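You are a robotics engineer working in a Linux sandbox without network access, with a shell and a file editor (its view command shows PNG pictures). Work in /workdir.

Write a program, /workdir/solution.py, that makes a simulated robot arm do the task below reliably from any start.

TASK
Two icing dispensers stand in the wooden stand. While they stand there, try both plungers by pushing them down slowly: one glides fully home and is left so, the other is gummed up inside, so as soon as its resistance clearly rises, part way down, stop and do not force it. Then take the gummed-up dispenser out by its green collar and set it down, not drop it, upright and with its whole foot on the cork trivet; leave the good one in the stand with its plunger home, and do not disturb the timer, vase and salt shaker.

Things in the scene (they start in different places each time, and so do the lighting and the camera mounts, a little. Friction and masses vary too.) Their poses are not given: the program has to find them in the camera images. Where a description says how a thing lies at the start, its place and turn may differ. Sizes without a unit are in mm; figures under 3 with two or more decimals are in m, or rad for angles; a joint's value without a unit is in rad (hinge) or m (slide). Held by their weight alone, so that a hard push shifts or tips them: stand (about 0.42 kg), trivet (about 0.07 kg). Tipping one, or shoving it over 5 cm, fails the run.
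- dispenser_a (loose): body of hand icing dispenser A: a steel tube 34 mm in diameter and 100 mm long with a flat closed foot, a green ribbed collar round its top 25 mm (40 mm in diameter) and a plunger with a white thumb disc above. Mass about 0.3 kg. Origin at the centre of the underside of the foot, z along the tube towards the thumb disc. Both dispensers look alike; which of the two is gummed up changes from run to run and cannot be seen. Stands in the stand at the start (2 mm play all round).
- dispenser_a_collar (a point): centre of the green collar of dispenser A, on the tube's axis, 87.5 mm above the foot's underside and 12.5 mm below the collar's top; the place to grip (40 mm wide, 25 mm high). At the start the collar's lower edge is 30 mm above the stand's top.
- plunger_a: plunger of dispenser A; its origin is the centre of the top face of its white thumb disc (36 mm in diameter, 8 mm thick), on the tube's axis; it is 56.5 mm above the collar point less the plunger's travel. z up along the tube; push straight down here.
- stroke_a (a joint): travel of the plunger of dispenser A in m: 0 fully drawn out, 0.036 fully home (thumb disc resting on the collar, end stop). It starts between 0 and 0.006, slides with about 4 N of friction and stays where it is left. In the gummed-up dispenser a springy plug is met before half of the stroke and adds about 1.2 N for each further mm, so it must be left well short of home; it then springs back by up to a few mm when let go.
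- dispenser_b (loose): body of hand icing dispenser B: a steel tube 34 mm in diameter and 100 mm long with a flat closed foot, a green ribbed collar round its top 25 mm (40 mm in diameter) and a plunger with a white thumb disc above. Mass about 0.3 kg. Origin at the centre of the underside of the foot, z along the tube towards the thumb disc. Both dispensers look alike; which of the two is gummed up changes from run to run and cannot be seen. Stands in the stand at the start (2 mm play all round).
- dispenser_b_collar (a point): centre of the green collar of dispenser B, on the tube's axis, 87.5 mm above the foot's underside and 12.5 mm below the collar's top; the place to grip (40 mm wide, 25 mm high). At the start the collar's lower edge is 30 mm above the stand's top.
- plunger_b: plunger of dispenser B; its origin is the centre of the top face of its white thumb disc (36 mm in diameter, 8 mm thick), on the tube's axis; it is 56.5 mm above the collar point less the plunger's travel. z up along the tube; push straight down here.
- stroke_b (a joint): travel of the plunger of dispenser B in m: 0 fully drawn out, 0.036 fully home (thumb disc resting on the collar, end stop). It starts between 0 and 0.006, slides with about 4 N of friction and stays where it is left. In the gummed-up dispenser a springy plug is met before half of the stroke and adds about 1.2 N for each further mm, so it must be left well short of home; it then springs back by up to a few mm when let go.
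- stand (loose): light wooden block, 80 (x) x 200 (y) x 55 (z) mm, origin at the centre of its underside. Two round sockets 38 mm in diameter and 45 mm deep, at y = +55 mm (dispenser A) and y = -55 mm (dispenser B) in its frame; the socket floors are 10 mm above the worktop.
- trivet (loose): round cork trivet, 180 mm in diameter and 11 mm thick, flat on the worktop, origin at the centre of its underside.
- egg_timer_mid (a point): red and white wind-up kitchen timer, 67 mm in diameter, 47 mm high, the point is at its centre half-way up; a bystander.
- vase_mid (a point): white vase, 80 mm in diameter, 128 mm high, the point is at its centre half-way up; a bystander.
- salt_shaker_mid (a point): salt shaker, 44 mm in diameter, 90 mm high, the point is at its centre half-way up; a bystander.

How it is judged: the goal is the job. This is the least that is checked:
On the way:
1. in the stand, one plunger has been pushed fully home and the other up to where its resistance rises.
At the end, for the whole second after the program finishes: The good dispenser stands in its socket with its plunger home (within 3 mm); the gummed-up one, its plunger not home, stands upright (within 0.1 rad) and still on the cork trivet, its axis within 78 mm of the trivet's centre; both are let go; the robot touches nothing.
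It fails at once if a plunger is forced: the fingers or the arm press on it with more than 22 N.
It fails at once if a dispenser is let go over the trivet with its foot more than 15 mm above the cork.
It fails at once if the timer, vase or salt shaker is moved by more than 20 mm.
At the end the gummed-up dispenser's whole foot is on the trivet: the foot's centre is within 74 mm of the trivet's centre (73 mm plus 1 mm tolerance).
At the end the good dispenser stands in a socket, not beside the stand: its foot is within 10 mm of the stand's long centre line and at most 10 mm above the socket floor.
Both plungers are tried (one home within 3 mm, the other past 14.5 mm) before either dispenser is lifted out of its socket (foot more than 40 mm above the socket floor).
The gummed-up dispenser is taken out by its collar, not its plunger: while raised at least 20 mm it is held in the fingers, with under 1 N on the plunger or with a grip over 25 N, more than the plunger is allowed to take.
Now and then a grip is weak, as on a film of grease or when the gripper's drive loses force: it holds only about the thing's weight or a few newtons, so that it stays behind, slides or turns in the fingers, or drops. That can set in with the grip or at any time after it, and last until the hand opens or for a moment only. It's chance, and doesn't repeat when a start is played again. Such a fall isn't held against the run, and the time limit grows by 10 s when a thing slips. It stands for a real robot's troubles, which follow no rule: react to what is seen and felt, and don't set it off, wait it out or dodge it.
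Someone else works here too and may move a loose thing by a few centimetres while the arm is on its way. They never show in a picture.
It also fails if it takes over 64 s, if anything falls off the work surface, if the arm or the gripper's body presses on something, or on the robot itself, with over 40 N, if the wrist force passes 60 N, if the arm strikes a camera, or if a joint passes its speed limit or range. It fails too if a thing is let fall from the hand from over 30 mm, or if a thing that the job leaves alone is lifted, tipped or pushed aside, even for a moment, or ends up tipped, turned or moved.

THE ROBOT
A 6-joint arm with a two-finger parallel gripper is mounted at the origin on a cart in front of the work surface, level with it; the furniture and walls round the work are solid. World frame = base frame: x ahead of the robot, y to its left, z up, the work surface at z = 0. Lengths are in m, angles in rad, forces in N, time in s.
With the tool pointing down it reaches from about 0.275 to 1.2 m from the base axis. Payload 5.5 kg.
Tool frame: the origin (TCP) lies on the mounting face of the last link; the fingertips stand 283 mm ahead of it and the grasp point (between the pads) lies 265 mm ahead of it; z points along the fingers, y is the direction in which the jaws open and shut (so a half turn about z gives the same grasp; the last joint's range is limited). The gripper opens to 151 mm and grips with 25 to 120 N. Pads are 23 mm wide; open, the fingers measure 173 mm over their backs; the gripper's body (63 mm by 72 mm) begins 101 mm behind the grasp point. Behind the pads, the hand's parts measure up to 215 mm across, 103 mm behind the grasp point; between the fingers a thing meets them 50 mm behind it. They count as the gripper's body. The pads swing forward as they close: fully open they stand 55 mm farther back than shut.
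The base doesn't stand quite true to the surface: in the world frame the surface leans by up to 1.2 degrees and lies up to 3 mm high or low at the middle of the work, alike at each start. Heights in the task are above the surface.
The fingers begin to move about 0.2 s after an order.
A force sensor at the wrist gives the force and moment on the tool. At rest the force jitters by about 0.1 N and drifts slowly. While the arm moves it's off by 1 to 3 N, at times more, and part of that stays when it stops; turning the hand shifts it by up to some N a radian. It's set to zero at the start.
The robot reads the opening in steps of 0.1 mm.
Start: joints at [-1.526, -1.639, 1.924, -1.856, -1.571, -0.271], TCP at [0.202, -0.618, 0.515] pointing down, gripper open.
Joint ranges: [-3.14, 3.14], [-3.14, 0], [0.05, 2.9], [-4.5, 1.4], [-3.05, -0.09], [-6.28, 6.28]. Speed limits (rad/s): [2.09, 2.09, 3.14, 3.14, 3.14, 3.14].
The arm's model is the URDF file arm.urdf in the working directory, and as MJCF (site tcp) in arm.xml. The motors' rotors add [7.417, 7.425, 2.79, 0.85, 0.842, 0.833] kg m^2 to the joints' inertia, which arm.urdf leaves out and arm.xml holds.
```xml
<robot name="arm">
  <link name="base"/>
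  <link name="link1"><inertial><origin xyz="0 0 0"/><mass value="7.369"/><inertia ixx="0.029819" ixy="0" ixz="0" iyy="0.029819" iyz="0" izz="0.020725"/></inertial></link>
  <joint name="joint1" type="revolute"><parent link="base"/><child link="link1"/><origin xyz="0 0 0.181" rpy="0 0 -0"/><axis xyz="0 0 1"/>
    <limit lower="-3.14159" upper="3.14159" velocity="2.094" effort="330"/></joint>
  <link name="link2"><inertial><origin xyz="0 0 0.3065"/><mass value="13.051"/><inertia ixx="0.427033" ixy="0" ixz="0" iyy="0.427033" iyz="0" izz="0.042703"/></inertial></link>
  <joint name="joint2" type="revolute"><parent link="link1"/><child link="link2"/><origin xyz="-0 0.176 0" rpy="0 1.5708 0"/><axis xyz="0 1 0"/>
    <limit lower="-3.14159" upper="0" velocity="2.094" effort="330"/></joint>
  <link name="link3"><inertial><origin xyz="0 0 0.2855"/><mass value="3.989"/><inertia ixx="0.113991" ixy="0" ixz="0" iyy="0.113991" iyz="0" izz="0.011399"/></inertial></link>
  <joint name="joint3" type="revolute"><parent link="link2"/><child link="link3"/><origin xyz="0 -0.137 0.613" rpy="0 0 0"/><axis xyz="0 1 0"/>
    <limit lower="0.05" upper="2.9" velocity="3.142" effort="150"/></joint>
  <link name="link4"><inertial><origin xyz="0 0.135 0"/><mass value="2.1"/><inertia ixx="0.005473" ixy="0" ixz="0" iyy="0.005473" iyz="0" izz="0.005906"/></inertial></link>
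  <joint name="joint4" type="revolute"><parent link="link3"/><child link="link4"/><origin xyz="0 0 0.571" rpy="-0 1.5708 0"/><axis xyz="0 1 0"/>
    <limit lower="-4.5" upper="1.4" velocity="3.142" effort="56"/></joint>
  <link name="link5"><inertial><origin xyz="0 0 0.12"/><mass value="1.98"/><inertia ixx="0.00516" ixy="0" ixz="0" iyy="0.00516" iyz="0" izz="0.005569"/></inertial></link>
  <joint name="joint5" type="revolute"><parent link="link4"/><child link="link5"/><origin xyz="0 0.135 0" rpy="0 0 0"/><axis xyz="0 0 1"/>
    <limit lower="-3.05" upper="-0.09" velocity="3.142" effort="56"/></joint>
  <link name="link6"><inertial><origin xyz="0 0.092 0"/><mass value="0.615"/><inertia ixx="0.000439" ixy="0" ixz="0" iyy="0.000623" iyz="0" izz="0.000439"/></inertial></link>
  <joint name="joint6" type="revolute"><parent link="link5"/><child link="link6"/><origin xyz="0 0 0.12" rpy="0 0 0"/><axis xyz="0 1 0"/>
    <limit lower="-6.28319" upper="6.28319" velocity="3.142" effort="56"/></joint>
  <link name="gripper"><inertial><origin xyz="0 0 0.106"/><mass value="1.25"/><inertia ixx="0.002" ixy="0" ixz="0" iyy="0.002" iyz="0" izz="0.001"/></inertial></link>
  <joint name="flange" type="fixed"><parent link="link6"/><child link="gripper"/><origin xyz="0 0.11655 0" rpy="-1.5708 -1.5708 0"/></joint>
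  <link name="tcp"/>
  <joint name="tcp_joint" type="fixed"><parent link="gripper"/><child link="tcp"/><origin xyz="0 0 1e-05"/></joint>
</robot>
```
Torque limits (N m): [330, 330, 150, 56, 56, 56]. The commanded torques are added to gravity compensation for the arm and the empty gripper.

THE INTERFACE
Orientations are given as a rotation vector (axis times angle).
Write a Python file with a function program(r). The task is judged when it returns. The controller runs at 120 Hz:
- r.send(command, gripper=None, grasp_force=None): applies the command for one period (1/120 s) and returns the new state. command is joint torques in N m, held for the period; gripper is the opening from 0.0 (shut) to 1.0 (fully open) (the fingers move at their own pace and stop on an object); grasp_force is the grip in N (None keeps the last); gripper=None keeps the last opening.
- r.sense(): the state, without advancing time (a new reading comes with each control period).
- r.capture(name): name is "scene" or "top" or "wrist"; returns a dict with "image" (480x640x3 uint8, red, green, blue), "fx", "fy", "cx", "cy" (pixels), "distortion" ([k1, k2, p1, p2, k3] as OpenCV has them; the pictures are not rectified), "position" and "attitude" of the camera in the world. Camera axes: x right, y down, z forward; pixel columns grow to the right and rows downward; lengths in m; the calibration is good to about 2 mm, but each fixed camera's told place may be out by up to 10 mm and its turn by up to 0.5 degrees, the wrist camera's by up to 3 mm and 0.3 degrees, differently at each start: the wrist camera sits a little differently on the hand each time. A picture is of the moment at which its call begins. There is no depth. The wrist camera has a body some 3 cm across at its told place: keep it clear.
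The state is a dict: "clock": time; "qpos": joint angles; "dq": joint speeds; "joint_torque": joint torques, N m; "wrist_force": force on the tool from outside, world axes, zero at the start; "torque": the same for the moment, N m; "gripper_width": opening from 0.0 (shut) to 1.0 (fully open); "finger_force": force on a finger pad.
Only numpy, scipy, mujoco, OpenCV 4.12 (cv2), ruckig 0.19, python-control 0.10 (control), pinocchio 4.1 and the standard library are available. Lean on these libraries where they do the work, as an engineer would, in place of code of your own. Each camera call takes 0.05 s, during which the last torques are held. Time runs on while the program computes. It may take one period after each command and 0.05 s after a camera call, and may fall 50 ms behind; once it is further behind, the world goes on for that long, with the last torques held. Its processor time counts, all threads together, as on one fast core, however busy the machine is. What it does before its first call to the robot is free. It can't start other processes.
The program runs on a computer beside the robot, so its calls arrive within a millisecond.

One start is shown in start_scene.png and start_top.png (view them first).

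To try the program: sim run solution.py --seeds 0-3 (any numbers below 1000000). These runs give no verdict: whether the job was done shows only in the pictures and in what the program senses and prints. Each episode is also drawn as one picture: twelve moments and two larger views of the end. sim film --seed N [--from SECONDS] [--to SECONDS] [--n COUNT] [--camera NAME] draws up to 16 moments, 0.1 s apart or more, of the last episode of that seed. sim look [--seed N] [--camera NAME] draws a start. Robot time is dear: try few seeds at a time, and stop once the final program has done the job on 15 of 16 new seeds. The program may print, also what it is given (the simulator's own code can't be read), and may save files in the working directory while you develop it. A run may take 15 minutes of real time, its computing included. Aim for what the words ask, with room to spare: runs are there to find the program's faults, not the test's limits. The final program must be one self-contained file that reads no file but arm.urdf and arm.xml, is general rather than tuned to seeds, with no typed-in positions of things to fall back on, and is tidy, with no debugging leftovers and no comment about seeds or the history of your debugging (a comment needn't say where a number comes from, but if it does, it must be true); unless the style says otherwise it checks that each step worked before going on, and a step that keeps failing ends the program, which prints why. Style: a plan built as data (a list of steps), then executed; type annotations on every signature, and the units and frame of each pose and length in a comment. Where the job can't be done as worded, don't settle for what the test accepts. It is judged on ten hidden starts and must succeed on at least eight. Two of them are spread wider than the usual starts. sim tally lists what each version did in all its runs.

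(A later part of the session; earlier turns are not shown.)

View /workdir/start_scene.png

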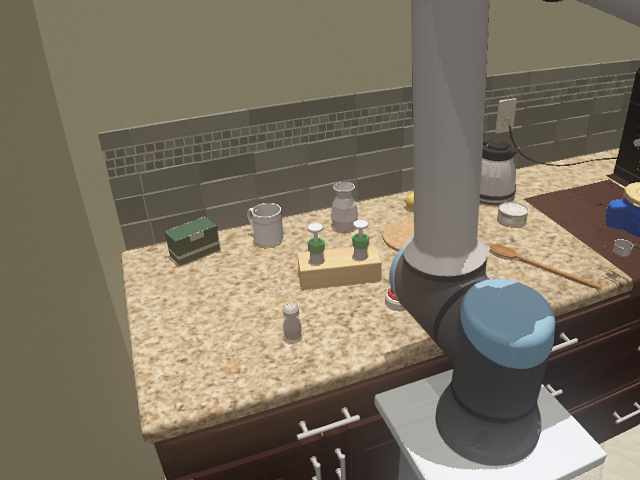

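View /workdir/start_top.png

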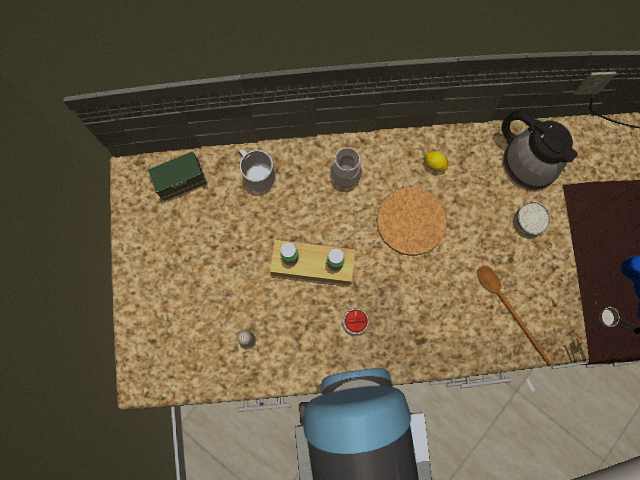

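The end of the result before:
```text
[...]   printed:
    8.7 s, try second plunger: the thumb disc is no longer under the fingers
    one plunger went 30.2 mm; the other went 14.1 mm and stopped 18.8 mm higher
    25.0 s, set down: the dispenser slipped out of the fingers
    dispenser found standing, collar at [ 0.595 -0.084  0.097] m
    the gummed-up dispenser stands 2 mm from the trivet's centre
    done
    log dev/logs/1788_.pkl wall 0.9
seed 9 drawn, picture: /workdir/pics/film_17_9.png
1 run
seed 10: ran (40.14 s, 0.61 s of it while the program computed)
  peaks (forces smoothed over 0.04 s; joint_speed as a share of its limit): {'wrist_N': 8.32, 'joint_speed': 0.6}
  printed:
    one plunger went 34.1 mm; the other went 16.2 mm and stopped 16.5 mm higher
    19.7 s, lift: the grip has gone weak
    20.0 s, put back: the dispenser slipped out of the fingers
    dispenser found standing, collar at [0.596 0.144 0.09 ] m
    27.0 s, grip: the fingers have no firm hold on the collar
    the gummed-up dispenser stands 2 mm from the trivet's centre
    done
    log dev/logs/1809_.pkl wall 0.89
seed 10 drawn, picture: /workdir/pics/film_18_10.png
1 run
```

```bash
cd /workdir; python3 dev/show.py 1809 17 32; cat -n solution.py | sed -n 1,80p
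```

View /workdir/pics/m.png

View /workdir/pics/p.png

```text
     1	"""Try both icing dispensers, then stand the gummed-up one on the trivet.
     2	
     3	Units are m, rad, N and s throughout. Points, directions and forces are in the world
     4	frame (x ahead of the robot, y to its left, z up) unless a comment says otherwise.
     5	A hand pose is a `tip` (world position of the fingertips' centre, were they shut) and
     6	a `rot` (matrix whose columns are the tool axes in the world: x to the wrist camera,
     7	y along the jaws, z along the fingers).
     8	"""
     9	from collections import Counter, deque
    10	from dataclasses import dataclass, field
    11	from functools import partial
    12	from typing import Any, Callable, Optional
    13	
    14	import cv2
    15	import mujoco
    16	import numpy as np
    17	from ruckig import InputParameter, Ruckig, Trajectory
    18	from scipy.interpolate import CubicSpline
    19	from scipy.spatial.transform import Rotation
    20	
    21	Array = np.ndarray
    22	Guard = Callable[[], bool]
    23	UP = np.array([0.0, 0.0, 1.0])
    24	
    25	# Robot.
    26	PERIOD = 1 / 120                 # s
    27	STIFFNESS, DAMPING = 900.0, 50.0  # 1/s^2 and 1/s, on the joint errors
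    28	JOINT_SPEEDS = 0.6 * np.array([2.09, 2.09, 3.14, 3.14, 3.14, 3.14])  # rad/s, in use
    29	JOINT_BRAKING = 4.0              # rad/s^2
    30	TIP_AHEAD = 0.283                # m, shut fingertips along tool z from the TCP
    31	PADS_BEHIND = 0.021              # m, pad centres behind the tip when closed on a collar
    32	FULL_OPENING = 0.151             # m
    33	GRIP_OPENING = 0.037             # m, squeezes a collar but cannot pinch a thumb disc
    34	WIDE_OPENING = 0.085             # m, to come down round a standing dispenser
    35	NARROW_OPENING = 0.065           # m, round a lying one, and to let go
    36	GRIP_FORCE = 50.0                # N
    37	FIRM_GRIP = 30.0                 # N on a pad, below which a grip counts as weak
    38	
    39	# Things; sizes in m, heights in m above the worktop.
    40	DISC_RADIUS = 0.018
    41	COLLAR_RADIUS = 0.020
    42	COLLAR_ABOVE_FOOT = 0.0875
    43	DISC_ABOVE_COLLAR = 0.0565       # plunger fully drawn out
    44	STROKE = 0.036
    45	SOCKET_FLOOR = 0.010
    46	SOCKET_SPACING = 0.110
    47	STAND_HEIGHT = 0.055
    48	TRIVET_RADIUS = 0.090
    49	TRIVET_HEIGHT = 0.011
    50	DISC_OUT = SOCKET_FLOOR + COLLAR_ABOVE_FOOT + DISC_ABOVE_COLLAR
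    51	DISC_START = DISC_OUT - 0.003    # middle of the range in which a disc starts
    52	DISC_HOME = DISC_OUT - STROKE
    53	SURFACE_DOUBT = 0.008            # how far the worktop may lie above or below z = 0
    54	
    55	# Method.
    56	WORK_MIDDLE = np.array([0.55, 0.0, 0.0])  # m, centre of the square that is searched
    57	WORK_REACH = 0.50                # m, half the side of that square
    58	VIEW_HEIGHT = 0.24               # m, tip height for wide wrist views
    59	HOVER_HEIGHT = 0.175             # m, tip height that clears the discs and the vase
    60	VIEW_OFFSET = 0.04               # m along tool -x, so that the fingers hide nothing
    61	CARRY_HEIGHT = 0.235             # m, collar height at which the foot clears the vase
    62	SLOW_DROP = 0.035                # m, last stretch above the cork, felt out slowly
    63	TOP_GRIP = (0.004 - PADS_BEHIND) * UP   # m, tool axes: tip to a standing collar's centre
    64	SIDE_GRIP = (0.009 - PADS_BEHIND) * UP  # m, tool axes: tip to a lying collar's centre
    65	PUSH_SPEED = 0.012               # m/s, halved near the end stop
    66	GLIDE_FORCE = 4.0                # N, a plunger's friction until it has been measured
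    67	CLEAR_RISE = 5.0                 # N over the friction, at which a push stops
    68	ON_TRIVET = 0.060                # m, farthest accepted foot centre from the trivet's
    69	LEAN = np.pi / 4                 # rad from upright, of a hand that raises a fallen thing
    70	DISC_SCORE, TRIVET_SCORE = 0.42, 0.42  # least rim scores that count as a sighting
    71	HIDDEN_DISC_SCORE = 0.25         # the same for a disc partly behind the fingertips
    72	
    73	
    74	class StepFailed(Exception):
    75	    """A step did not work; the message says why."""
    76	
    77	
    78	def unit(vector: Array) -> Array:
    79	    return vector / np.linalg.norm(vector)
    80
```

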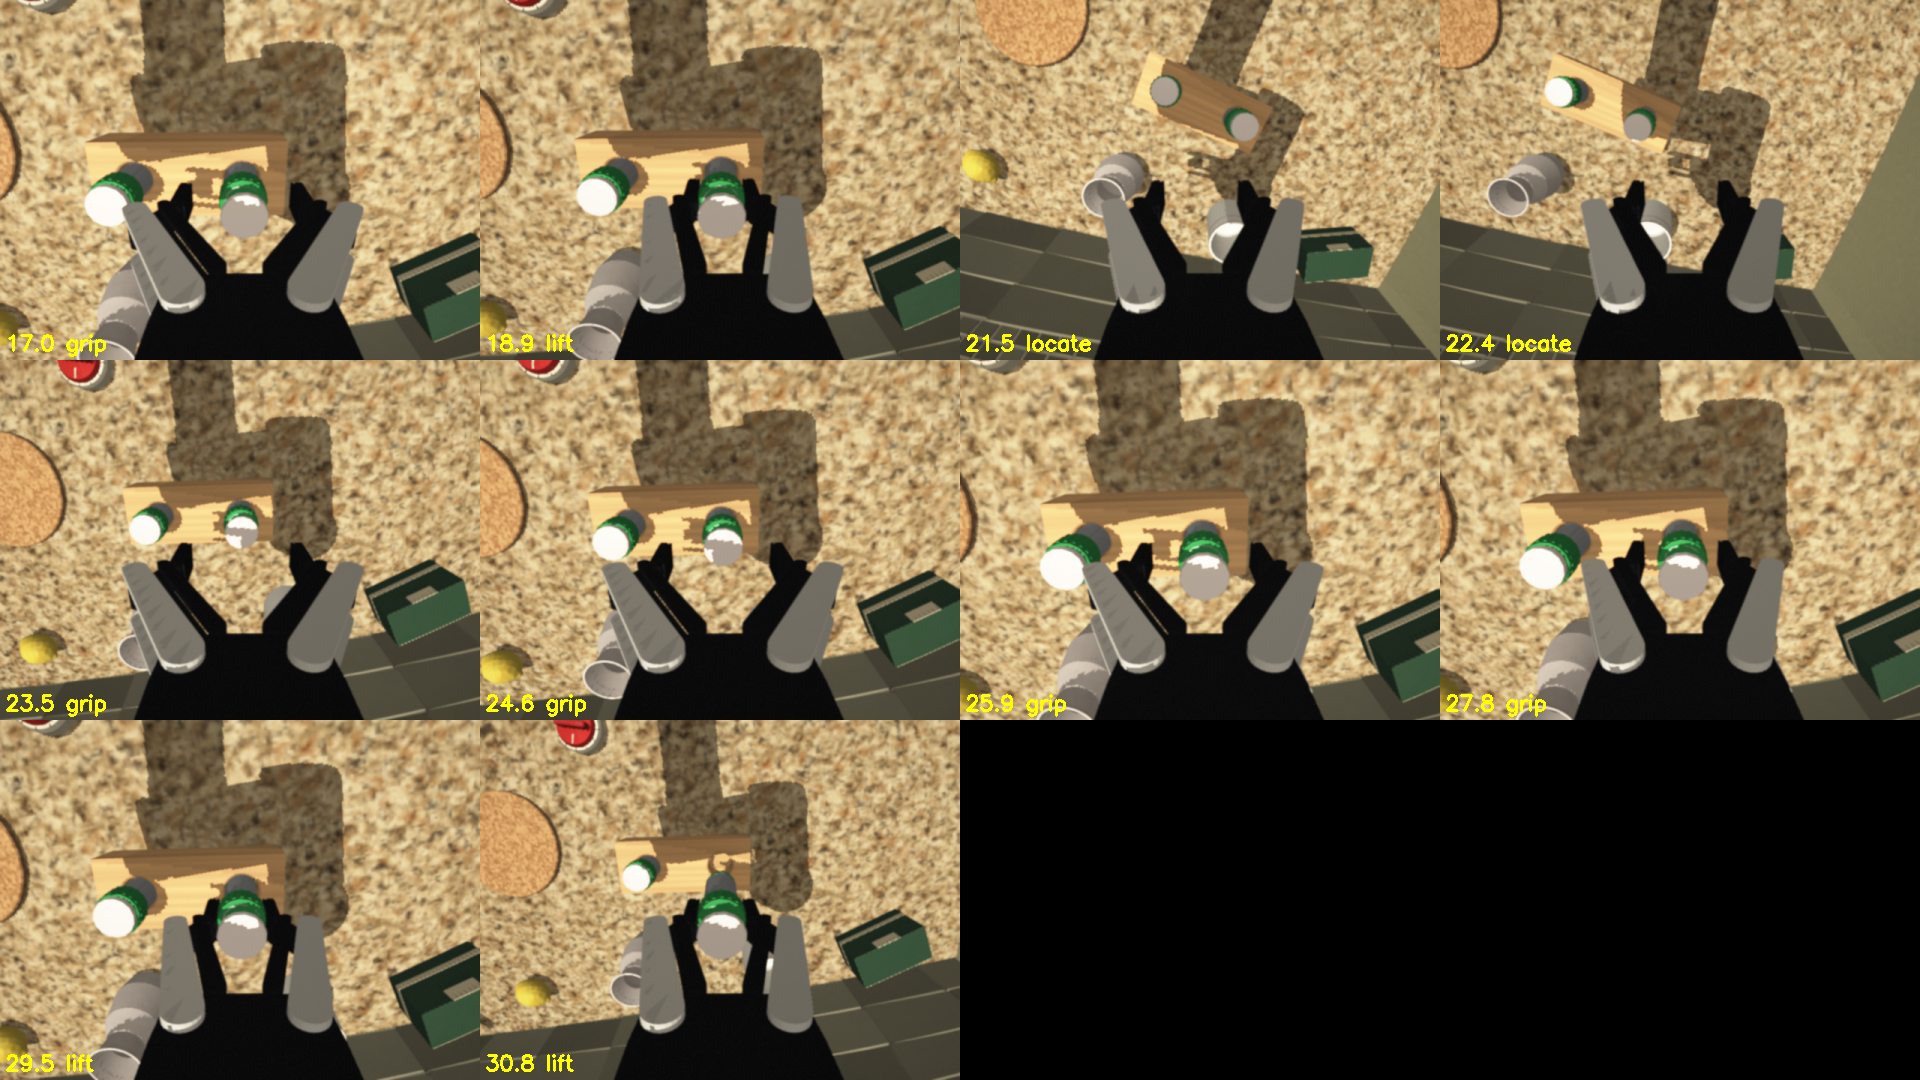

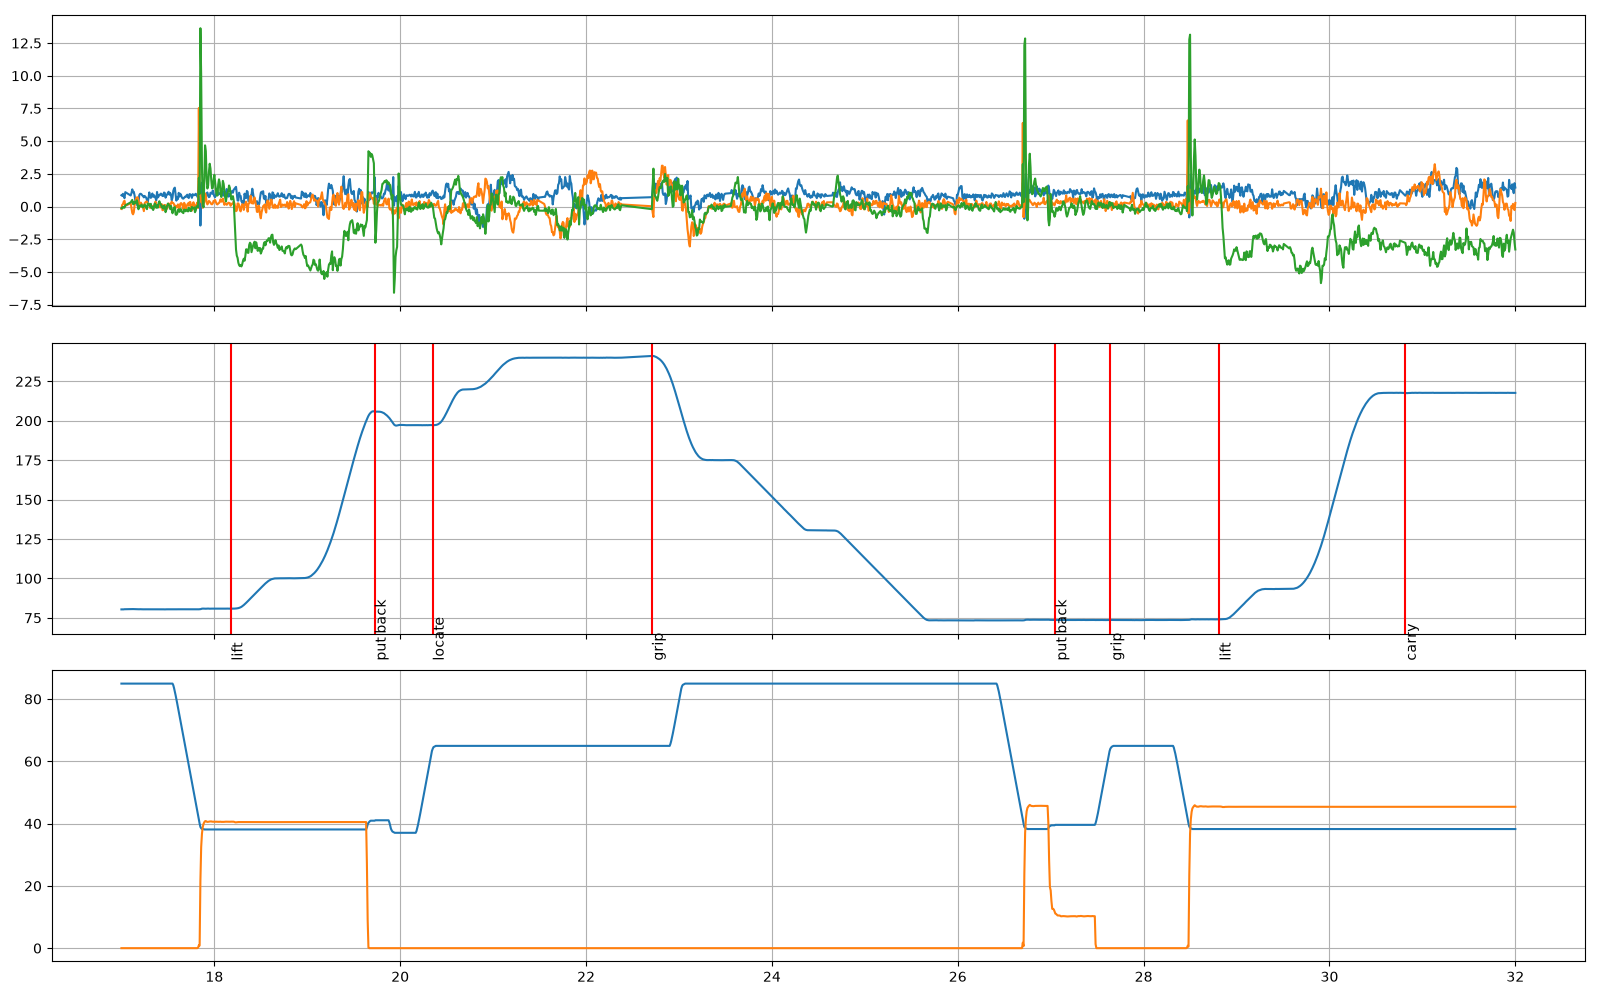

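```bash
cd /workdir; python3 - <<'E'
s=open('solution.py').read()
def rep(a,b):
    global s
    assert s.count(a)==1,(s.count(a),a); s=s.replace(a,b)
rep('''        guesses = [self.disc - drop * UP for drop in np.arange(-0.003, 0.031, 0.003)]  # m, world
        score, disc = sweep_disc([picture], guesses, 0.001)
        slide = self.disc[2] - disc[2] if score > 0.3 else 0.0
''','''        guesses = [self.disc - drop * UP for drop in np.arange(0.0, 0.031, 0.006)]  # m, world
        score, seen = sweep_disc([picture], guesses, 0.005)
        ray, across = seen - picture.position, self.arm.rot[:, 0]
        disc = picture.position + ray * ((self.disc - picture.position) @ across) / (ray @ across)  # m, in the jaws' plane
        slide = self.disc[2] - disc[2] if score > HIDDEN_DISC_SCORE else 0.0
''')
rep('''        slide = job.measure_slide(arm.look())
        weight = (job.empty_force - arm.force(12))[2]
        if slide > 0.005 or (slide > 0.002 and weight < 1.0):  # m, N
''','''        slide = job.measure_slide(arm.look())  # m
        weight = (job.empty_force - arm.force(12))[2]  # N
        if slide > 0.007 or (slide > 0.003 and weight < 1.0):
''')
rep('''    if score > DISC_SCORE:
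        job.collar, job.axis = disc - job.disc_gap * UP, UP
''','''    if score > DISC_SCORE:
        foot = disc - (job.disc_gap + COLLAR_ABOVE_FOOT) * UP  # m, world
        job.collar, job.axis = at_height(disc, job.support(foot, standing=True) + COLLAR_ABOVE_FOOT), UP
''')
rep('''        collar = triangulate(pictures, patches)
        if collar[2] < STAND_HEIGHT:
            support = job.trivet[2] if apart(collar, job.trivet) < TRIVET_RADIUS else job.floor  # m, world z
            collar = np.mean([each.along_ray(collar, support + COLLAR_RADIUS) for each in pictures], axis=0)
        job.collar, job.axis = collar, find_lying_axis(pictures, collar)
''','''        collar = triangulate(pictures, patches)  # m, world
        height = job.support(collar - COLLAR_RADIUS * UP, standing=False) + COLLAR_RADIUS  # m, world z
        collar = np.mean([each.along_ray(collar, height) for each in pictures], axis=0)
        job.collar, job.axis = collar, find_lying_axis(pictures, collar)
''')
rep('''    def see_plungers(self)''','''    def at_socket(self, point: Array) -> bool:
        """Whether a point (m, world) is as far from the good dispenser as the other socket is."""
        return abs(apart(point, self.good_collar) - SOCKET_SPACING) < 0.008  # m

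    def support(self, underside: Array, standing: bool) -> float:
        """World z in m of what bears a dispenser whose underside is about at this point (m, world)."""
        if underside[2] > self.floor + 0.6 * STAND_HEIGHT:
            return self.floor + STAND_HEIGHT
        if apart(underside, self.trivet) < TRIVET_RADIUS:
            return self.trivet[2]
        return self.floor + (SOCKET_FLOOR if standing and self.at_socket(underside) else 0.0)

    def see_plungers(self)''')
rep("        if abs(apart(self.collar, self.good_collar) - SOCKET_SPACING) < 0.008:  # m; they move with the stand\n","        if self.at_socket(self.collar):  # then both have moved with the stand\n")
rep('''            arm.move(Rotation.from_rotvec(-0.9 * UP).apply(at_height(WORK_MIDDLE, VIEW_HEIGHT + 0.06)), speed=0.5)
''','''            aside = Rotation.from_rotvec(-0.9 * UP).apply(WORK_MIDDLE)  # m, world: out of the top camera's way
            arm.move(at_height(aside, VIEW_HEIGHT + 0.06), speed=0.5)
''')
rep("    guess = at_height(job.collar, STAND_HEIGHT)\n","    guess = at_height(job.collar, STAND_HEIGHT)  # m, world\n")
rep('''    guesses = [picture.along_ray(patch, job.floor + foot + COLLAR_ABOVE_FOOT) + job.disc_gap * UP for foot in feet]
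    score, disc = sweep_disc(pictures, guesses, 0.025)
''','''    collars = [picture.along_ray(patch, job.floor + foot + COLLAR_ABOVE_FOOT) for foot in feet]  # m, world
    score, disc = sweep_disc(pictures, [collar + job.disc_gap * UP for collar in collars], 0.025)
''')
rep('''        to_good = flat(job.good_collar - job.collar)  # m; the jaws open across it if it is very near
        side = to_good if np.linalg.norm(to_good) < 0.10 else np.cross(to_good, UP)
        side = side if np.linalg.norm(to_good) < 0.15 else job.collar
''','''        to_good = flat(job.good_collar - job.collar)  # m, world
        if job.at_socket(job.collar):
            side = np.cross(to_good, UP)  # the jaws open along the stand, away from other things
        else:
            side = to_good if np.linalg.norm(to_good) < 0.15 else job.collar  # m; they open past the good one
''')
rep("# m, centre of the square that is searched","# m, world: centre of the square that is searched")
rep("SLOW_DROP = 0.035    ","LAST_STRETCH = 0.035 "); s=s.replace("SLOW_DROP","LAST_STRETCH")
rep("# m, last stretch above the cork, felt out slowly","# m above the cork, from where it is felt for slowly")
rep("# the same for a disc partly behind the fingertips","# the same for a disc that the fingers may partly hide")
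rep("        rest = self.force(12)\n","        rest = self.force(12)  # N, world\n")
rep("    rest = arm.resting_force()\n","    rest = arm.resting_force()  # N, world\n")
rep("        tip, rot = job.grip_pose\n","        tip, rot = job.grip_pose  # m, world\n")
rep("    tip, rot = arm.forward(arm.q)\n","    tip, rot = arm.forward(arm.q)  # m, world\n")
rep("        start, start_rot = self.forward(self.q)\n","        start, start_rot = self.forward(self.q)  # m, world\n")
rep("    tip, rot = view_pose(point, hand_rot(-flat(point)), VIEW_HEIGHT)\n","    tip, rot = view_pose(point, hand_rot(-flat(point)), VIEW_HEIGHT)  # m, world\n")
rep("    seen = find_collar(arm.look(), job.collar, 0.06, job.good_collar)\n","    seen = find_collar(arm.look(), job.collar, 0.06, job.good_collar)  # m, world\n")
rep("    score, disc = find_discs([arm.look()], plunger.disc, 0.03)[0]\n","    score, disc = find_discs([arm.look()], plunger.disc, 0.03)[0]  # m, world\n")
rep("            job.see_disc(0.05)\n","            job.see_disc(0.05)  # m\n")
rep("    job.see_disc(0.012)\n","    job.see_disc(0.012)  # m\n")
rep("The best (score, centre) of a thumb disc near any of the guesses.","The best (score, centre) of a thumb disc within `reach` (m) of any of the guesses (m, world).")
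rep("abs(apart(a, b) - SOCKET_SPACING) < 0.012\n","abs(apart(a, b) - SOCKET_SPACING) < 0.012  # m\n")
rep("    view = PlanView(picture, WORK_MIDDLE, WORK_REACH, 0.01)\n","    view = PlanView(picture, WORK_MIDDLE, WORK_REACH, 0.01)  # m\n")
rep("def at_height(point: Array, z: float) -> Array:\n",'def at_height(point: Array, z: float) -> Array:\n    """The point (m, world) moved up or down to z (m)."""\n')
rep("    def world(self, column: float, row: float) -> Array:\n",'    def world(self, column: float, row: float) -> Array:\n        """The point (m, world) at a cell."""\n')
rep("The hand pose (tip, rot) at joint angles q.","The hand pose (tip in m, rot; world) at joint angles q (rad).")
rep("Joint angles near q for a hand pose.","Joint angles (rad) near q for a hand pose (m, world).")
rep("Go straight to a pose at up to","Go straight to a pose (m, world) at up to")
rep("    def tip(self) -> Array:\n",'    def tip(self) -> Array:\n        """m, world: the commanded tip."""\n')
rep("    def rot(self) -> Array:\n",'    def rot(self) -> Array:\n        """The commanded tool axes in the world."""\n')
rep("Where the line of sight through `point` meets the height z.","Where the line of sight through `point` (m, world) meets the height z (m).")
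rep("unless a comment says otherwise.\n","unless a comment says otherwise.\nA `speed` is in m/s and the limit given to `pushed` in N.\n")
open('solution.py','w').write(s)
E
awk 'length>120{print FILENAME": "FNR": "length}' solution.py; python3 -m pyflakes solution.py 2>&1 | head; sed -n '/^class Arm/,$p' solution.py
```

```text
solution.py: 537: 123
class Arm:
    """Computed-torque control of the arm along straight hand paths, with its sensors."""

    def __init__(self, robot: Any) -> None:
        self.model = mujoco.MjModel.from_xml_path("arm.xml")
        self.model.opt.gravity[:] = 0  # the robot compensates gravity itself
        self.data = mujoco.MjData(self.model)
        self.robot = robot
        self.state = robot.sense()
        self.q = np.array(self.state["qpos"])  # rad, commanded
        self.dq = np.zeros(6)                  # rad/s, commanded
        self.opening = FULL_OPENING            # m, commanded
        self.forces = deque([self.state["wrist_force"]], maxlen=30)  # N, world
        self.torques = deque(maxlen=14)        # N m

    def forward(self, q: Array) -> tuple[Array, Array]:
        """The hand pose (tip in m, rot; world) at joint angles q (rad)."""
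        self.data.qpos[:] = q
        mujoco.mj_kinematics(self.model, self.data)
        rot = self.data.site_xmat[0].reshape(3, 3).copy()
        return self.data.site_xpos[0] + TIP_AHEAD * rot[:, 2], rot

    def inverse(self, tip: Array, rot: Array, q: Array) -> Array:
        """Joint angles (rad) near q for a hand pose (m, world)."""
        jacobian = np.zeros((6, 6))
        for _ in range(20):
            now_tip, now_rot = self.forward(q)
            error = np.r_[tip - now_tip, Rotation.from_matrix(rot @ now_rot.T).as_rotvec()]
            if np.abs(error).max() < 1e-6:
                return q
            mujoco.mj_comPos(self.model, self.data)
            mujoco.mj_jac(self.model, self.data, jacobian[:3], jacobian[3:], now_tip, self.model.site_bodyid[0])
            change = np.linalg.solve(jacobian, error)
            q = q + change * min(1.0, 0.3 / np.abs(change).max())
        raise StepFailed(f"the hand cannot reach {np.round(tip, 3)} m")

    def within_range(self, q: Array) -> bool:
        low, high = self.model.jnt_range.T
        return bool(np.all((q > low + 0.1) & (q < high - 0.1)))

    @property
    def tip(self) -> Array:
        """m, world: the commanded tip."""
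        return self.forward(self.q)[0]

    @property
    def rot(self) -> Array:
        """The commanded tool axes in the world."""
        return self.forward(self.q)[1]

    @property
    def width(self) -> float:
        """Measured opening in m."""
        return self.state["gripper_width"] * FULL_OPENING

    def force(self, samples: int = 3) -> Array:
        """Mean of the latest wrist force readings."""
        return np.mean(list(self.forces)[-samples:], axis=0)

    def send(self, torque: Array) -> None:
        self.state = self.robot.send(torque, gripper=self.opening / FULL_OPENING, grasp_force=GRIP_FORCE)
        self.forces.append(self.state["wrist_force"])
        self.torques.append(torque)

    def track(self, q: Array) -> None:
        """Spend one period on going to joint angles q."""
        dq = (q - self.q) / PERIOD
        self.data.qpos[:], self.data.qvel[:] = self.state["qpos"], self.state["dq"]
        mujoco.mj_forward(self.model, self.data)
        acceleration = ((dq - self.dq) / PERIOD + STIFFNESS * (self.q - self.state["qpos"])
                        + DAMPING * ((dq + self.dq) / 2 - self.state["dq"]))
        torque = np.zeros(6)
        mujoco.mj_mulM(self.model, self.data, torque, acceleration)
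        self.send(torque + self.data.qfrc_bias)
        self.q, self.dq = q, dq

    def wait(self, seconds: float) -> None:
        for _ in range(round(seconds / PERIOD)):
            self.track(self.q)

    def settle(self) -> None:
        """Stand still and leave on a steady torque, which is held while the program thinks."""
        self.wait(0.15)
        self.send(np.mean(self.torques, axis=0))

    def resting_force(self) -> Array:
        self.wait(0.15)
        return self.force(14)

    def look(self, camera: str = "wrist") -> Picture:
        self.settle()
        return Picture(self.robot.capture(camera))

    def brake(self) -> None:
        start = self.dq
        periods = int(np.abs(start).max() / (JOINT_BRAKING * PERIOD)) + 1
        for share in np.linspace(1.0, 0.0, periods + 1)[1:]:
            self.track(self.q + share * start * PERIOD)

    def joint_path(self, tip: Array, rot: Array) -> tuple[Array, float]:
        """Joint angles at even steps along the straight way to a pose, and the way's extent in m,
        a radian of turn counting as 0.2 m. The hand twists the long way round if it must."""
        start, start_rot = self.forward(self.q)  # m, world
        normal = np.cross(start_rot[:, 2], rot[:, 2])
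        swing = normal / np.sinc(np.arctan2(np.linalg.norm(normal), start_rot[:, 2] @ rot[:, 2]) / np.pi)  # rad
        short = Rotation.from_matrix(start_rot.T @ Rotation.from_rotvec(-swing).as_matrix() @ rot).as_rotvec()[2]
        length = np.linalg.norm(tip - start)  # m
        for twist in (short, short - np.copysign(2 * np.pi, short))[:2 if abs(short) > 1.0 else 1]:  # rad, tool z
            angle = np.hypot(twist, np.linalg.norm(swing))
            knots = [self.q]
            for share in np.linspace(0, 1, 3 + int(length / 0.08 + angle / 0.4))[1:]:
                knot_rot = (Rotation.from_rotvec(share * swing).as_matrix() @ start_rot
                            @ Rotation.from_rotvec(share * twist * UP).as_matrix())
                knots.append(self.inverse(start + share * (tip - start), knot_rot, knots[-1]))
                if not self.within_range(knots[-1]):
                    break
            else:
                return np.array(knots), max(length, 0.2 * angle, 1e-4)
        raise StepFailed(f"the way to {np.round(tip, 3)} m leaves a joint's range")

    def move(self, tip: Array, rot: Optional[Array] = None, speed: float = 0.3, acceleration: float = 1.4,
             until: Optional[Guard] = None) -> bool:
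        """Go straight to a pose (m, world) at up to `speed` (m/s) and `acceleration` (m/s^2).
        Returns True if `until` came true and stopped the move."""
        knots, extent = self.joint_path(tip, self.rot if rot is None else rot)
        path = CubicSpline(np.linspace(0, 1, len(knots)), knots)
        joint_rates = np.abs(np.diff(knots, axis=0)).max(axis=0) * (len(knots) - 1)
        timing, limits = Trajectory(1), InputParameter(1)
        limits.current_position, limits.target_position = [0.0], [1.0]
        limits.max_velocity = [1 / max(extent / speed, (joint_rates / JOINT_SPEEDS).max())]
        limits.max_acceleration, limits.max_jerk = [acceleration / extent], [10 * acceleration / extent]
        Ruckig(1).calculate(limits, timing)
        for time in np.arange(PERIOD, timing.duration + 2 * PERIOD, PERIOD):
            self.track(path(timing.at_time(min(time, timing.duration))[0][0]))
            if until is not None and until():
                self.brake()
                return True
        return False

    def pushed(self, limit: float) -> Guard:
        """A guard that fires when the wrist force has changed by `limit` (N) from what it is now."""
        rest = self.force(12)  # N, world
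        return lambda: bool(np.linalg.norm(self.force() - rest) > limit)

    def relax(self) -> None:
        """Stop pressing: take the arm's present place as the commanded one."""
        self.q, self.dq = np.array(self.state["qpos"]), np.zeros(6)

    def set_opening(self, opening: float) -> None:
        """Move the empty or emptying fingers to `opening` (m) and wait until they are there."""
        self.opening = opening
        for _ in range(round(2.0 / PERIOD)):
            if abs(self.width - opening) < 0.002:
                return
            self.track(self.q)
        raise StepFailed("the fingers do not follow")

    def empty(self) -> bool:
        """Whether the closed fingers have nothing between them."""
        return self.state["finger_force"] < 0.3 and self.width < GRIP_OPENING + 0.0006

    def weak(self) -> bool:
        return self.state["finger_force"] < FIRM_GRIP


# ------------------------------------------------------------------------------ state

@dataclass
class Plunger:
    disc: Array                      # m, world: centre of the thumb disc's top
    touched: Optional[float] = None  # m, world z of the disc when first touched
    stopped: Optional[float] = None  # m, world z of the disc where its push ended


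@dataclass
class Job:
    """What is known so far; `collar`, `axis` and `disc` are the gummed-up dispenser's."""
    arm: Arm
    plungers: list[Plunger] = field(default_factory=list)
    trivet: Optional[Array] = None          # m, world: centre of its top
    wall: float = 0.0                       # m, world x of the back wall
    floor: float = 0.0                      # m, world z of the worktop under the stand
    good_collar: Optional[Array] = None     # m, world: centre of the good one's collar
    collar: Optional[Array] = None          # m, world: centre of the collar
    axis: Optional[Array] = None            # world: direction from the foot to the disc
    disc_gap: float = 0.0                   # m along the axis, collar's centre to disc's top
    located: bool = False                   # whether collar and axis are fit to grip by
    lean_blocked: bool = False              # whether a leaning hand has just met something
    collar_in_hand: Optional[Array] = None  # m, tool axes, from the tip
    axis_in_hand: Optional[Array] = None    # tool axes
    grip_pose: Optional[tuple[Array, Array]] = None  # hand pose (m, world) at the last grip
    empty_force: Optional[Array] = None     # N, world: wrist force just before that grip

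    @property
    def upright(self) -> bool:
        return self.axis[2] > 0.9

    @property
    def disc(self) -> Array:
        """m, world: centre of the thumb disc's top."""
        return self.collar + self.disc_gap * self.axis

    def stand_rot(self) -> Array:
        """Hand straight down, jaws along the stand, camera on the robot's side."""
        first, second = (plunger.disc for plunger in self.plungers)
        return hand_rot(facing_robot(np.cross(second - first, UP), first))

    def at_socket(self, point: Array) -> bool:
        """Whether a point (m, world) is as far from the good dispenser as the other socket is."""
        return abs(apart(point, self.good_collar) - SOCKET_SPACING) < 0.008  # m

    def support(self, underside: Array, standing: bool) -> float:
        """World z in m of what bears a dispenser whose underside is about at this point (m, world)."""
        if underside[2] > self.floor + 0.6 * STAND_HEIGHT:
            return self.floor + STAND_HEIGHT
        if apart(underside, self.trivet) < TRIVET_RADIUS:
            return self.trivet[2]
        return self.floor + (SOCKET_FLOOR if standing and self.at_socket(underside) else 0.0)

    def see_plungers(self) -> None:
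        """Update both thumb discs from the wrist camera."""
        picture = self.arm.look()
        first, second = self.plungers
        sightings = [find_discs([picture], plunger.disc, 0.08, 3) for plunger in self.plungers]  # m
        first.disc, second.disc = find_pair(*sightings, second.disc - first.disc)

    def see_disc(self, reach: float) -> None:
        """Update a standing dispenser's place from its thumb disc, sought within `reach` (m)."""
        score, disc = find_discs([self.arm.look()], self.disc, reach)[0]
        if score < DISC_SCORE:
            raise StepFailed("the dispenser is not where it was")
        if self.at_socket(self.collar):  # then both have moved with the stand
            self.good_collar = self.good_collar + flat(disc - self.disc)
        self.collar = disc - self.disc_gap * UP

    def see_trivet(self, picture: Picture) -> bool:
        """Update the trivet's place, if the picture shows it."""
        centre = find_trivet(picture, self.trivet, 0.08)  # m
        if centre is not None:
            self.trivet = centre
        return centre is not None

    def note_hold(self) -> None:
        """Update the dispenser's pose from the hand's, and fail if it has gone."""
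        self.collar = self.arm.tip + self.arm.rot @ self.collar_in_hand
        self.axis = self.arm.rot @ self.axis_in_hand
        if self.arm.empty():
            raise StepFailed("the dispenser slipped out of the fingers")

    def measure_slide(self, picture: Picture) -> float:
        """See how far (m) a dispenser held by its top has slid down the fingers, and allow for it."""
        if self.axis_in_hand[2] > -0.9:
            return 0.0
        guesses = [self.disc - drop * UP for drop in np.arange(0.0, 0.031, 0.006)]  # m, world
        score, seen = sweep_disc([picture], guesses, 0.005)
        ray, across = seen - picture.position, self.arm.rot[:, 0]
        disc = picture.position + ray * ((self.disc - picture.position) @ across) / (ray @ across)  # m, in the jaws' plane
        slide = self.disc[2] - disc[2] if score > HIDDEN_DISC_SCORE else 0.0
        self.collar_in_hand = self.collar_in_hand + slide * UP
        self.note_hold()
        return slide

    def move_collar(self, collar: Array, rot: Optional[Array] = None, speed: float = 0.22,
                    until: Optional[Guard] = None) -> None:
        """Carry the held collar gently to a point (m, world) at up to `speed` (m/s), unless
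        `until` stops it; fails if the dispenser is lost or meets something."""
        arm = self.arm
        rot = arm.rot if rot is None else rot
        blocked = arm.pushed(15.0)
        stopped = arm.move(collar - rot @ self.collar_in_hand, rot, speed, 0.6,
                           lambda: arm.empty() or blocked() or (until is not None and until()))
        self.note_hold()
        if stopped:
            raise StepFailed("the grip has gone weak" if arm.weak() else "the dispenser met something")


def view_pose(point: Array, rot: Array, height: float) -> tuple[Array, Array]:
    """Hand pose, tip at `height` (m), from which the wrist camera sees `point` clear of the fingers."""
    return at_height(point, height) - VIEW_OFFSET * rot[:, 0], rot


# --------------------------------------------------------------- steps: the plungers

def survey(job: Job) -> None:
    """Find the dispensers, the trivet and the wall from above."""
    picture = job.arm.look("top")
    discs = find_discs([picture], at_height(WORK_MIDDLE, DISC_START), WORK_REACH, 6, cell=0.002)
    job.plungers = [Plunger(disc) for disc in find_pair(discs, discs, np.array([0.0, 1.0, 0.0]))]
    job.trivet = find_trivet(picture, at_height(WORK_MIDDLE, TRIVET_HEIGHT), WORK_REACH)
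    if job.trivet is None:
        raise StepFailed("the trivet is not seen")
    job.wall = find_wall(picture)


def view_stand(job: Job) -> None:
    """Bring the shut fingers over the stand and look at it."""
    arm = job.arm
    arm.opening = 0.0
    if arm.tip[2] < HOVER_HEIGHT:
        arm.move(at_height(arm.tip, HOVER_HEIGHT))
    middle = np.mean([plunger.disc for plunger in job.plungers], axis=0)  # m, world
    arm.move(*view_pose(middle, job.stand_rot(), VIEW_HEIGHT), speed=0.55)
< truncated lines 304-374 >
...--------------------------------------- steps: after a slip

def put_back(job: Job) -> None:
    """If the hand is still closed after a failed step, return what it holds to where it was taken."""
    arm = job.arm
    if arm.opening != GRIP_OPENING:
        return
    if not arm.empty():
        tip, rot = job.grip_pose  # m, world
        place = tip + rot @ job.collar_in_hand  # m, world: where the collar is with the hand back there
        if apart(arm.tip, tip) > 0.003:  # m
            job.move_collar(at_height(job.collar, CARRY_HEIGHT))
            job.move_collar(at_height(place, CARRY_HEIGHT), rot)
        if arm.tip[2] > tip[2] + 0.085:  # m; a foot that has slid right down still clears the stand
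            job.move_collar(place + 0.075 * UP, speed=0.15)
        arm.settle()
        borne = arm.pushed(8.0)
        arm.move(tip, speed=0.03, until=lambda: arm.empty() or borne())
        job.collar, job.axis = tip + rot @ TOP_GRIP, rot @ job.axis_in_hand
        job.located = job.upright and not arm.empty() and arm.tip[2] < tip[2] + 0.003  # m
    arm.set_opening(NARROW_OPENING)


def view_twice(arm: Arm, point: Array) -> list[Picture]:
    """Two wrist pictures of `point` (m, world) from either side."""
    tip, rot = view_pose(point, hand_rot(-flat(point)), VIEW_HEIGHT)  # m, world
    ends = [tip + side * rot[:, 1] for side in (-0.055, 0.055)]  # m, world
    pictures = []
    for end in sorted(ends, key=partial(apart, arm.tip)):
        arm.move(end, rot, speed=0.5)
        pictures.append(arm.look())
    return pictures


def search(job: Job) -> tuple[list[Picture], list[Optional[Array]]]:
    """Two close pictures of the lost dispenser and its collar's patch (m, world) in each.
    The search starts where it was last known and falls back on the top camera."""
    arm = job.arm
    guess = at_height(job.collar, STAND_HEIGHT)  # m, world
    for _ in range(3):
        pictures = view_twice(arm, guess)
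        patches = [find_collar(picture, guess, 0.25, job.good_collar) for picture in pictures]  # m
        seen = [patch for patch in patches if patch is not None]
        if seen and all(apart(patch, guess) < 0.08 for patch in seen):  # m
            return pictures, patches
        if not seen:
            aside = Rotation.from_rotvec(-0.9 * UP).apply(WORK_MIDDLE)  # m, world: out of the top camera's way
            arm.move(at_height(aside, VIEW_HEIGHT + 0.06), speed=0.5)
            seen = [find_collar(arm.look("top"), guess, WORK_REACH, job.good_collar)]
            if seen[0] is None:
                break
        guess = min(seen, key=partial(apart, guess))
    raise StepFailed("the gummed-up dispenser is not seen")


def locate(job: Job) -> None:
    """If the dispenser's pose is in doubt, find it again, standing or lying."""
    arm = job.arm
    if job.located:
        return
    arm.move(at_height(arm.tip, max(arm.tip[2], VIEW_HEIGHT - 0.02)))  # m
    pictures, patches = search(job)
    picture, patch = next(pair for pair in zip(pictures, patches) if pair[1] is not None)
    feet = np.r_[np.arange(-0.006, 0.019, 0.003), STAND_HEIGHT + np.array([-0.003, 0.0, 0.003])]  # m above floor
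    collars = [picture.along_ray(patch, job.floor + foot + COLLAR_ABOVE_FOOT) for foot in feet]  # m, world
    score, disc = sweep_disc(pictures, [collar + job.disc_gap * UP for collar in collars], 0.025)
    if score > DISC_SCORE:
        foot = disc - (job.disc_gap + COLLAR_ABOVE_FOOT) * UP  # m, world
        job.collar, job.axis = at_height(disc, job.support(foot, standing=True) + COLLAR_ABOVE_FOOT), UP
    elif any(patch is None for patch in patches):
        job.collar = patch
        raise StepFailed("the collar is partly hidden")
    else:
        collar = triangulate(pictures, patches)  # m, world
        height = job.support(collar - COLLAR_RADIUS * UP, standing=False) + COLLAR_RADIUS  # m, world z
        collar = np.mean([each.along_ray(collar, height) for each in pictures], axis=0)
        job.collar, job.axis = collar, find_lying_axis(pictures, collar)
    job.located = True
    print(f"dispenser found {'standing' if job.upright else 'lying'}, collar at {np.round(job.collar, 3)} m")


def leaning_rot(side: Array) -> Array:
    """A hand that leans towards the level direction `side`, with its camera on top."""
    return hand_rot(-side, -np.cos(LEAN) * UP - np.sin(LEAN) * side)


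def has_room(job: Job, collar: Array, side: Array) -> bool:
    """Whether a hand at `collar` (m, world) can lean towards `side` clear of the wall, the
    robot's base and the good dispenser."""
    fingers = leaning_rot(side)[:, 2]
    wrist = collar - 0.38 * fingers  # m, world: about where the wrist joints are
    hand = [collar - behind * fingers for behind in (0.05, 0.10, 0.15, 0.20)]  # m, world
    return (wrist[0] < job.wall - 0.15 and abs(wrist[1]) < WORK_REACH and np.linalg.norm(flat(wrist)) > 0.36
            and all(np.linalg.norm(point - job.good_collar) > 0.11 for point in hand))


def choose_rot(arm: Arm, tip: Array, rots: list[Array]) -> Array:
    """Of several hand attitudes at `tip` (m, world), the reachable one nearest to the present one."""
    present = arm.rot
    for rot in sorted(rots, key=lambda rot: -np.trace(rot @ present.T)):
        try:
            arm.joint_path(tip, rot)
        except StepFailed:
            continue
        return rot
    raise StepFailed("there is no room for the hand")


def reach_lying(job: Job) -> None:
    """Put the open fingers round a lying dispenser's collar: leaning over its plunger, so that
    it can be stood up, or, without room for that, from above, so that it can be laid elsewhere."""
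    arm = job.arm
    lean = not job.lean_blocked and has_room(job, job.collar, job.axis)
    above = at_height(job.collar, HOVER_HEIGHT + 0.02)  # m, world
    rot = choose_rot(arm, above, [leaning_rot(job.axis)] if lean else [hand_rot(job.axis), hand_rot(-job.axis)])
    job.collar_in_hand, job.axis_in_hand = SIDE_GRIP, rot.T @ job.axis
    arm.opening = NARROW_OPENING
    arm.move(above, rot, speed=0.45)
    arm.settle()
    job.lean_blocked = lean
    if arm.move(job.collar - rot @ SIDE_GRIP + 0.05 * UP, speed=0.12, until=arm.pushed(7.0)):  # m, m/s, N
        raise StepFailed("the hand met something on the way down")
    seen = find_collar(arm.look(), job.collar, 0.06, job.good_collar)  # m, world
    if seen is None or apart(seen, job.collar) > 0.025:  # m
        job.lean_blocked = False
        raise StepFailed("the dispenser has rolled on")
    job.collar = job.collar + rot[:, 1] * (rot[:, 1] @ (seen - job.collar))
    tip = job.collar - rot @ SIDE_GRIP  # m, world
    arm.move(at_height(tip, arm.tip[2]), speed=0.1)
    if arm.move(tip, speed=0.04, until=arm.pushed(5.0)):
        if arm.tip[2] > tip[2] + 0.008:  # m
            raise StepFailed("the fingers met something on the way down")
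        arm.move(arm.tip + 0.005 * UP)  # m, room for the pads to swing forward
    job.lean_blocked = False


# ------------------------------------------------------------- steps: the transfer

def reach_standing(job: Job) -> None:
    """Put the open fingers round the collar from above, checking its place on the way down."""
    arm = job.arm
    job.collar_in_hand, job.axis_in_hand = TOP_GRIP, -UP
    grip_height = job.collar[2] + TOP_GRIP[2]  # m, world z of the tip
    if arm.tip[2] > job.disc[2]:
        to_good = flat(job.good_collar - job.collar)  # m, world
        if job.at_socket(job.collar):
            side = np.cross(to_good, UP)  # the jaws open along the stand, away from other things
        else:
            side = to_good if np.linalg.norm(to_good) < 0.15 else job.collar  # m; they open past the good one
        arm.opening = WIDE_OPENING
        above = at_height(job.collar, max(HOVER_HEIGHT, job.disc[2] + 0.03))  # m, world
        arm.move(above, hand_rot(facing_robot(side, job.collar)))
        arm.set_opening(WIDE_OPENING)
        for height in (job.disc[2] + 0.002, grip_height):  # m, world z of the tip
            job.see_disc(0.05)  # m
            if apart(arm.tip, job.collar) > 0.003:  # m
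                arm.move(at_height(job.collar, arm.tip[2]), speed=0.1, until=arm.pushed(6.0))
            if arm.move(at_height(job.collar, height), speed=0.06, until=arm.pushed(5.0)):
                raise StepFailed("the fingers met something on the way down")
    job.see_disc(0.012)  # m
    arm.move(at_height(job.collar, grip_height), speed=0.05)


def grip(job: Job) -> None:
    """Close the fingers on the collar, giving way to the forces that this sets up."""
    arm = job.arm
    job.located = False
    (reach_standing if job.upright else reach_lying)(job)
    job.empty_force = arm.resting_force()
    tip, rot = arm.forward(arm.q)  # m, world
    closing = 0.5 + (arm.width - GRIP_OPENING) / 0.15  # s, with the fingers at 0.15 m/s
    arm.opening = GRIP_OPENING
    for _ in range(round(closing / PERIOD)):
        push = arm.force() - job.empty_force
        if np.linalg.norm(push) > 1.5:
            tip = tip + np.clip(0.0005 * push, -0.01, 0.01) * PERIOD  # m; gives way by 0.5 mm/s for each N
        arm.track(arm.inverse(tip, rot, arm.q))
    arm.brake()
    job.grip_pose = arm.forward(arm.q)
    if arm.weak() or abs(arm.width - 2 * COLLAR_RADIUS) > 0.004:  # m
        raise StepFailed("the fingers have no firm hold on the collar")


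def lift(job: Job) -> None:
    """Raise the dispenser a little and then to carrying height, checking each time that it came along."""
    arm = job.arm
    for height, speed in ((job.collar[2] + 0.02, 0.06), (CARRY_HEIGHT, 0.22)):  # m, m/s
        job.move_collar(at_height(job.collar, height), speed=speed, until=arm.weak)
        slide = job.measure_slide(arm.look())  # m
        weight = (job.empty_force - arm.force(12))[2]  # N
        if slide > 0.007 or (slide > 0.003 and weight < 1.0):
            raise StepFailed(f"the grip is weak: {slide * 1e3:.0f} mm of slide, {weight:.1f} N carried")


def carry(job: Job) -> None:
    """Take the dispenser over the trivet: upright if the grip allows, or else lying with its
    plunger towards a side to which the hand has room to lean."""
    over = at_height(job.trivet, CARRY_HEIGHT)  # m, world
    rot = job.arm.rot
    if not job.upright:
        sides = [np.array([np.cos(angle), np.sin(angle), 0.0]) for angle in np.radians(np.arange(0, 360, 15))]
        if job.axis_in_hand[2] < -0.3:
            rots = [hand_rot(side, -np.sin(LEAN) * UP - np.cos(LEAN) * side) for side in sides
                    if has_room(job, job.trivet + COLLAR_ABOVE_FOOT * UP, side)]
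        else:
            places = [job.trivet + 0.05 * shift for shift in sides[::6]]  # m, world: where it may come to lie
            rots = [hand_rot(side * np.sign(job.axis_in_hand[0])) for side in sides
                    if all(has_room(job, place, side) for place in places)]
        rot = choose_rot(job.arm, over, rots)
    job.move_collar(over, rot, speed=0.22 if job.upright else 0.35)


def set_down(job: Job) -> None:
    """Lower the dispenser onto the middle of the trivet, following the trivet if it is moved,
    and let go only once the cork bears its weight."""
    arm = job.arm
    resting = COLLAR_ABOVE_FOOT * UP if job.upright else COLLAR_RADIUS * UP + 0.02 * job.axis  # m, cork to collar
    for _ in range(3):
        picture = arm.look()
        job.measure_slide(picture)
        job.see_trivet(picture)
        above = job.trivet + resting + LAST_STRETCH * UP  # m, world
        if apart(above, job.collar) < 0.015 and abs(above[2] - job.collar[2]) < 0.005:  # m
            break
        if apart(above, job.collar) > 0.04:  # m
            job.move_collar(at_height(above, max(above[2], job.collar[2])))
        job.move_collar(above, speed=0.15)
    hanging = arm.resting_force()[2]  # N
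    lowest = arm.tip - (LAST_STRETCH + 2 * SURFACE_DOUBT) * UP  # m, world
    for _ in range(4):
        arm.move(lowest, speed=0.02, until=lambda: arm.empty() or arm.force()[2] > hanging + 2.5)
        borne = arm.resting_force()[2] > hanging + 2.0
        job.note_hold()
        if borne:
            arm.set_opening(NARROW_OPENING)
            return
    raise StepFailed("nothing bears the dispenser")


def withdraw(job: Job) -> None:
    """Draw the open fingers away, and check that the dispenser stands well inside the trivet."""
    arm = job.arm
    if not job.upright:
        raise StepFailed("the dispenser lies on the trivet and has still to be stood up")
    arm.move(arm.tip - 0.075 * arm.rot[:, 2], speed=0.2)  # m, until the pads are past the disc
    rot = arm.rot
    if rot[2, 2] > -0.99:
        arm.move(at_height(arm.tip, VIEW_HEIGHT))
        rot = hand_rot(rot[:, 0])
    arm.move(*view_pose(job.collar, rot, VIEW_HEIGHT), speed=0.4)
    picture = arm.look()
    standing = at_height(job.collar, job.trivet[2] + COLLAR_ABOVE_FOOT + job.disc_gap)  # m, world: its disc
    score, disc = sweep_disc([picture], [standing + rise * UP for rise in (-0.008, 0.0, 0.008)], 0.04)
    if score < DISC_SCORE or not job.see_trivet(picture):
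        raise StepFailed("the dispenser is not seen standing on the trivet")
    if apart(disc, job.trivet) > ON_TRIVET:
        raise StepFailed("the dispenser stands too near the trivet's edge")
    print(f"the gummed-up dispenser stands {apart(disc, job.trivet) * 1e3:.0f} mm from the trivet's centre")


# ------------------------------------------------------------------------------- plan

@dataclass(frozen=True)
class Step:
    name: str
    action: Callable[[Job], None]
    resume: str     # the step to go on from when this one fails
    tries: int = 3  # failures of this step that end the program


PLAN = [
    Step("survey", survey, "survey"),
    Step("view stand", view_stand, "view stand"),
    Step("try first plunger", partial(try_plunger, index=0), "view stand"),
    Step("try second plunger", partial(try_plunger, index=1), "view stand"),
    Step("compare plungers", compare_plungers, "view stand", tries=2),
    Step("put back", put_back, "put back"),
    Step("locate", locate, "locate"),
    Step("grip", grip, "put back", tries=4),
    Step("lift", lift, "put back", tries=4),
    Step("carry", carry, "put back"),
    Step("set down", set_down, "put back"),
    Step("withdraw", withdraw, "locate"),
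]


def program(r: Any) -> None:
    job = Job(Arm(r))
    names = [step.name for step in PLAN]
    failures: Counter[str] = Counter()
    index = 0
    while index < len(PLAN):
        step = PLAN[index]
        try:
            step.action(job)
            index += 1
        except StepFailed as reason:
            failures[step.name] += 1
            print(f"{job.arm.state['clock']:.1f} s, {step.name}: {reason}")
            if failures[step.name] >= step.tries:
                print(f"giving up: '{step.name}' keeps failing")
                job.arm.settle()
                return
            index = names.index(step.resume)
    job.arm.settle()
    print("done")
```

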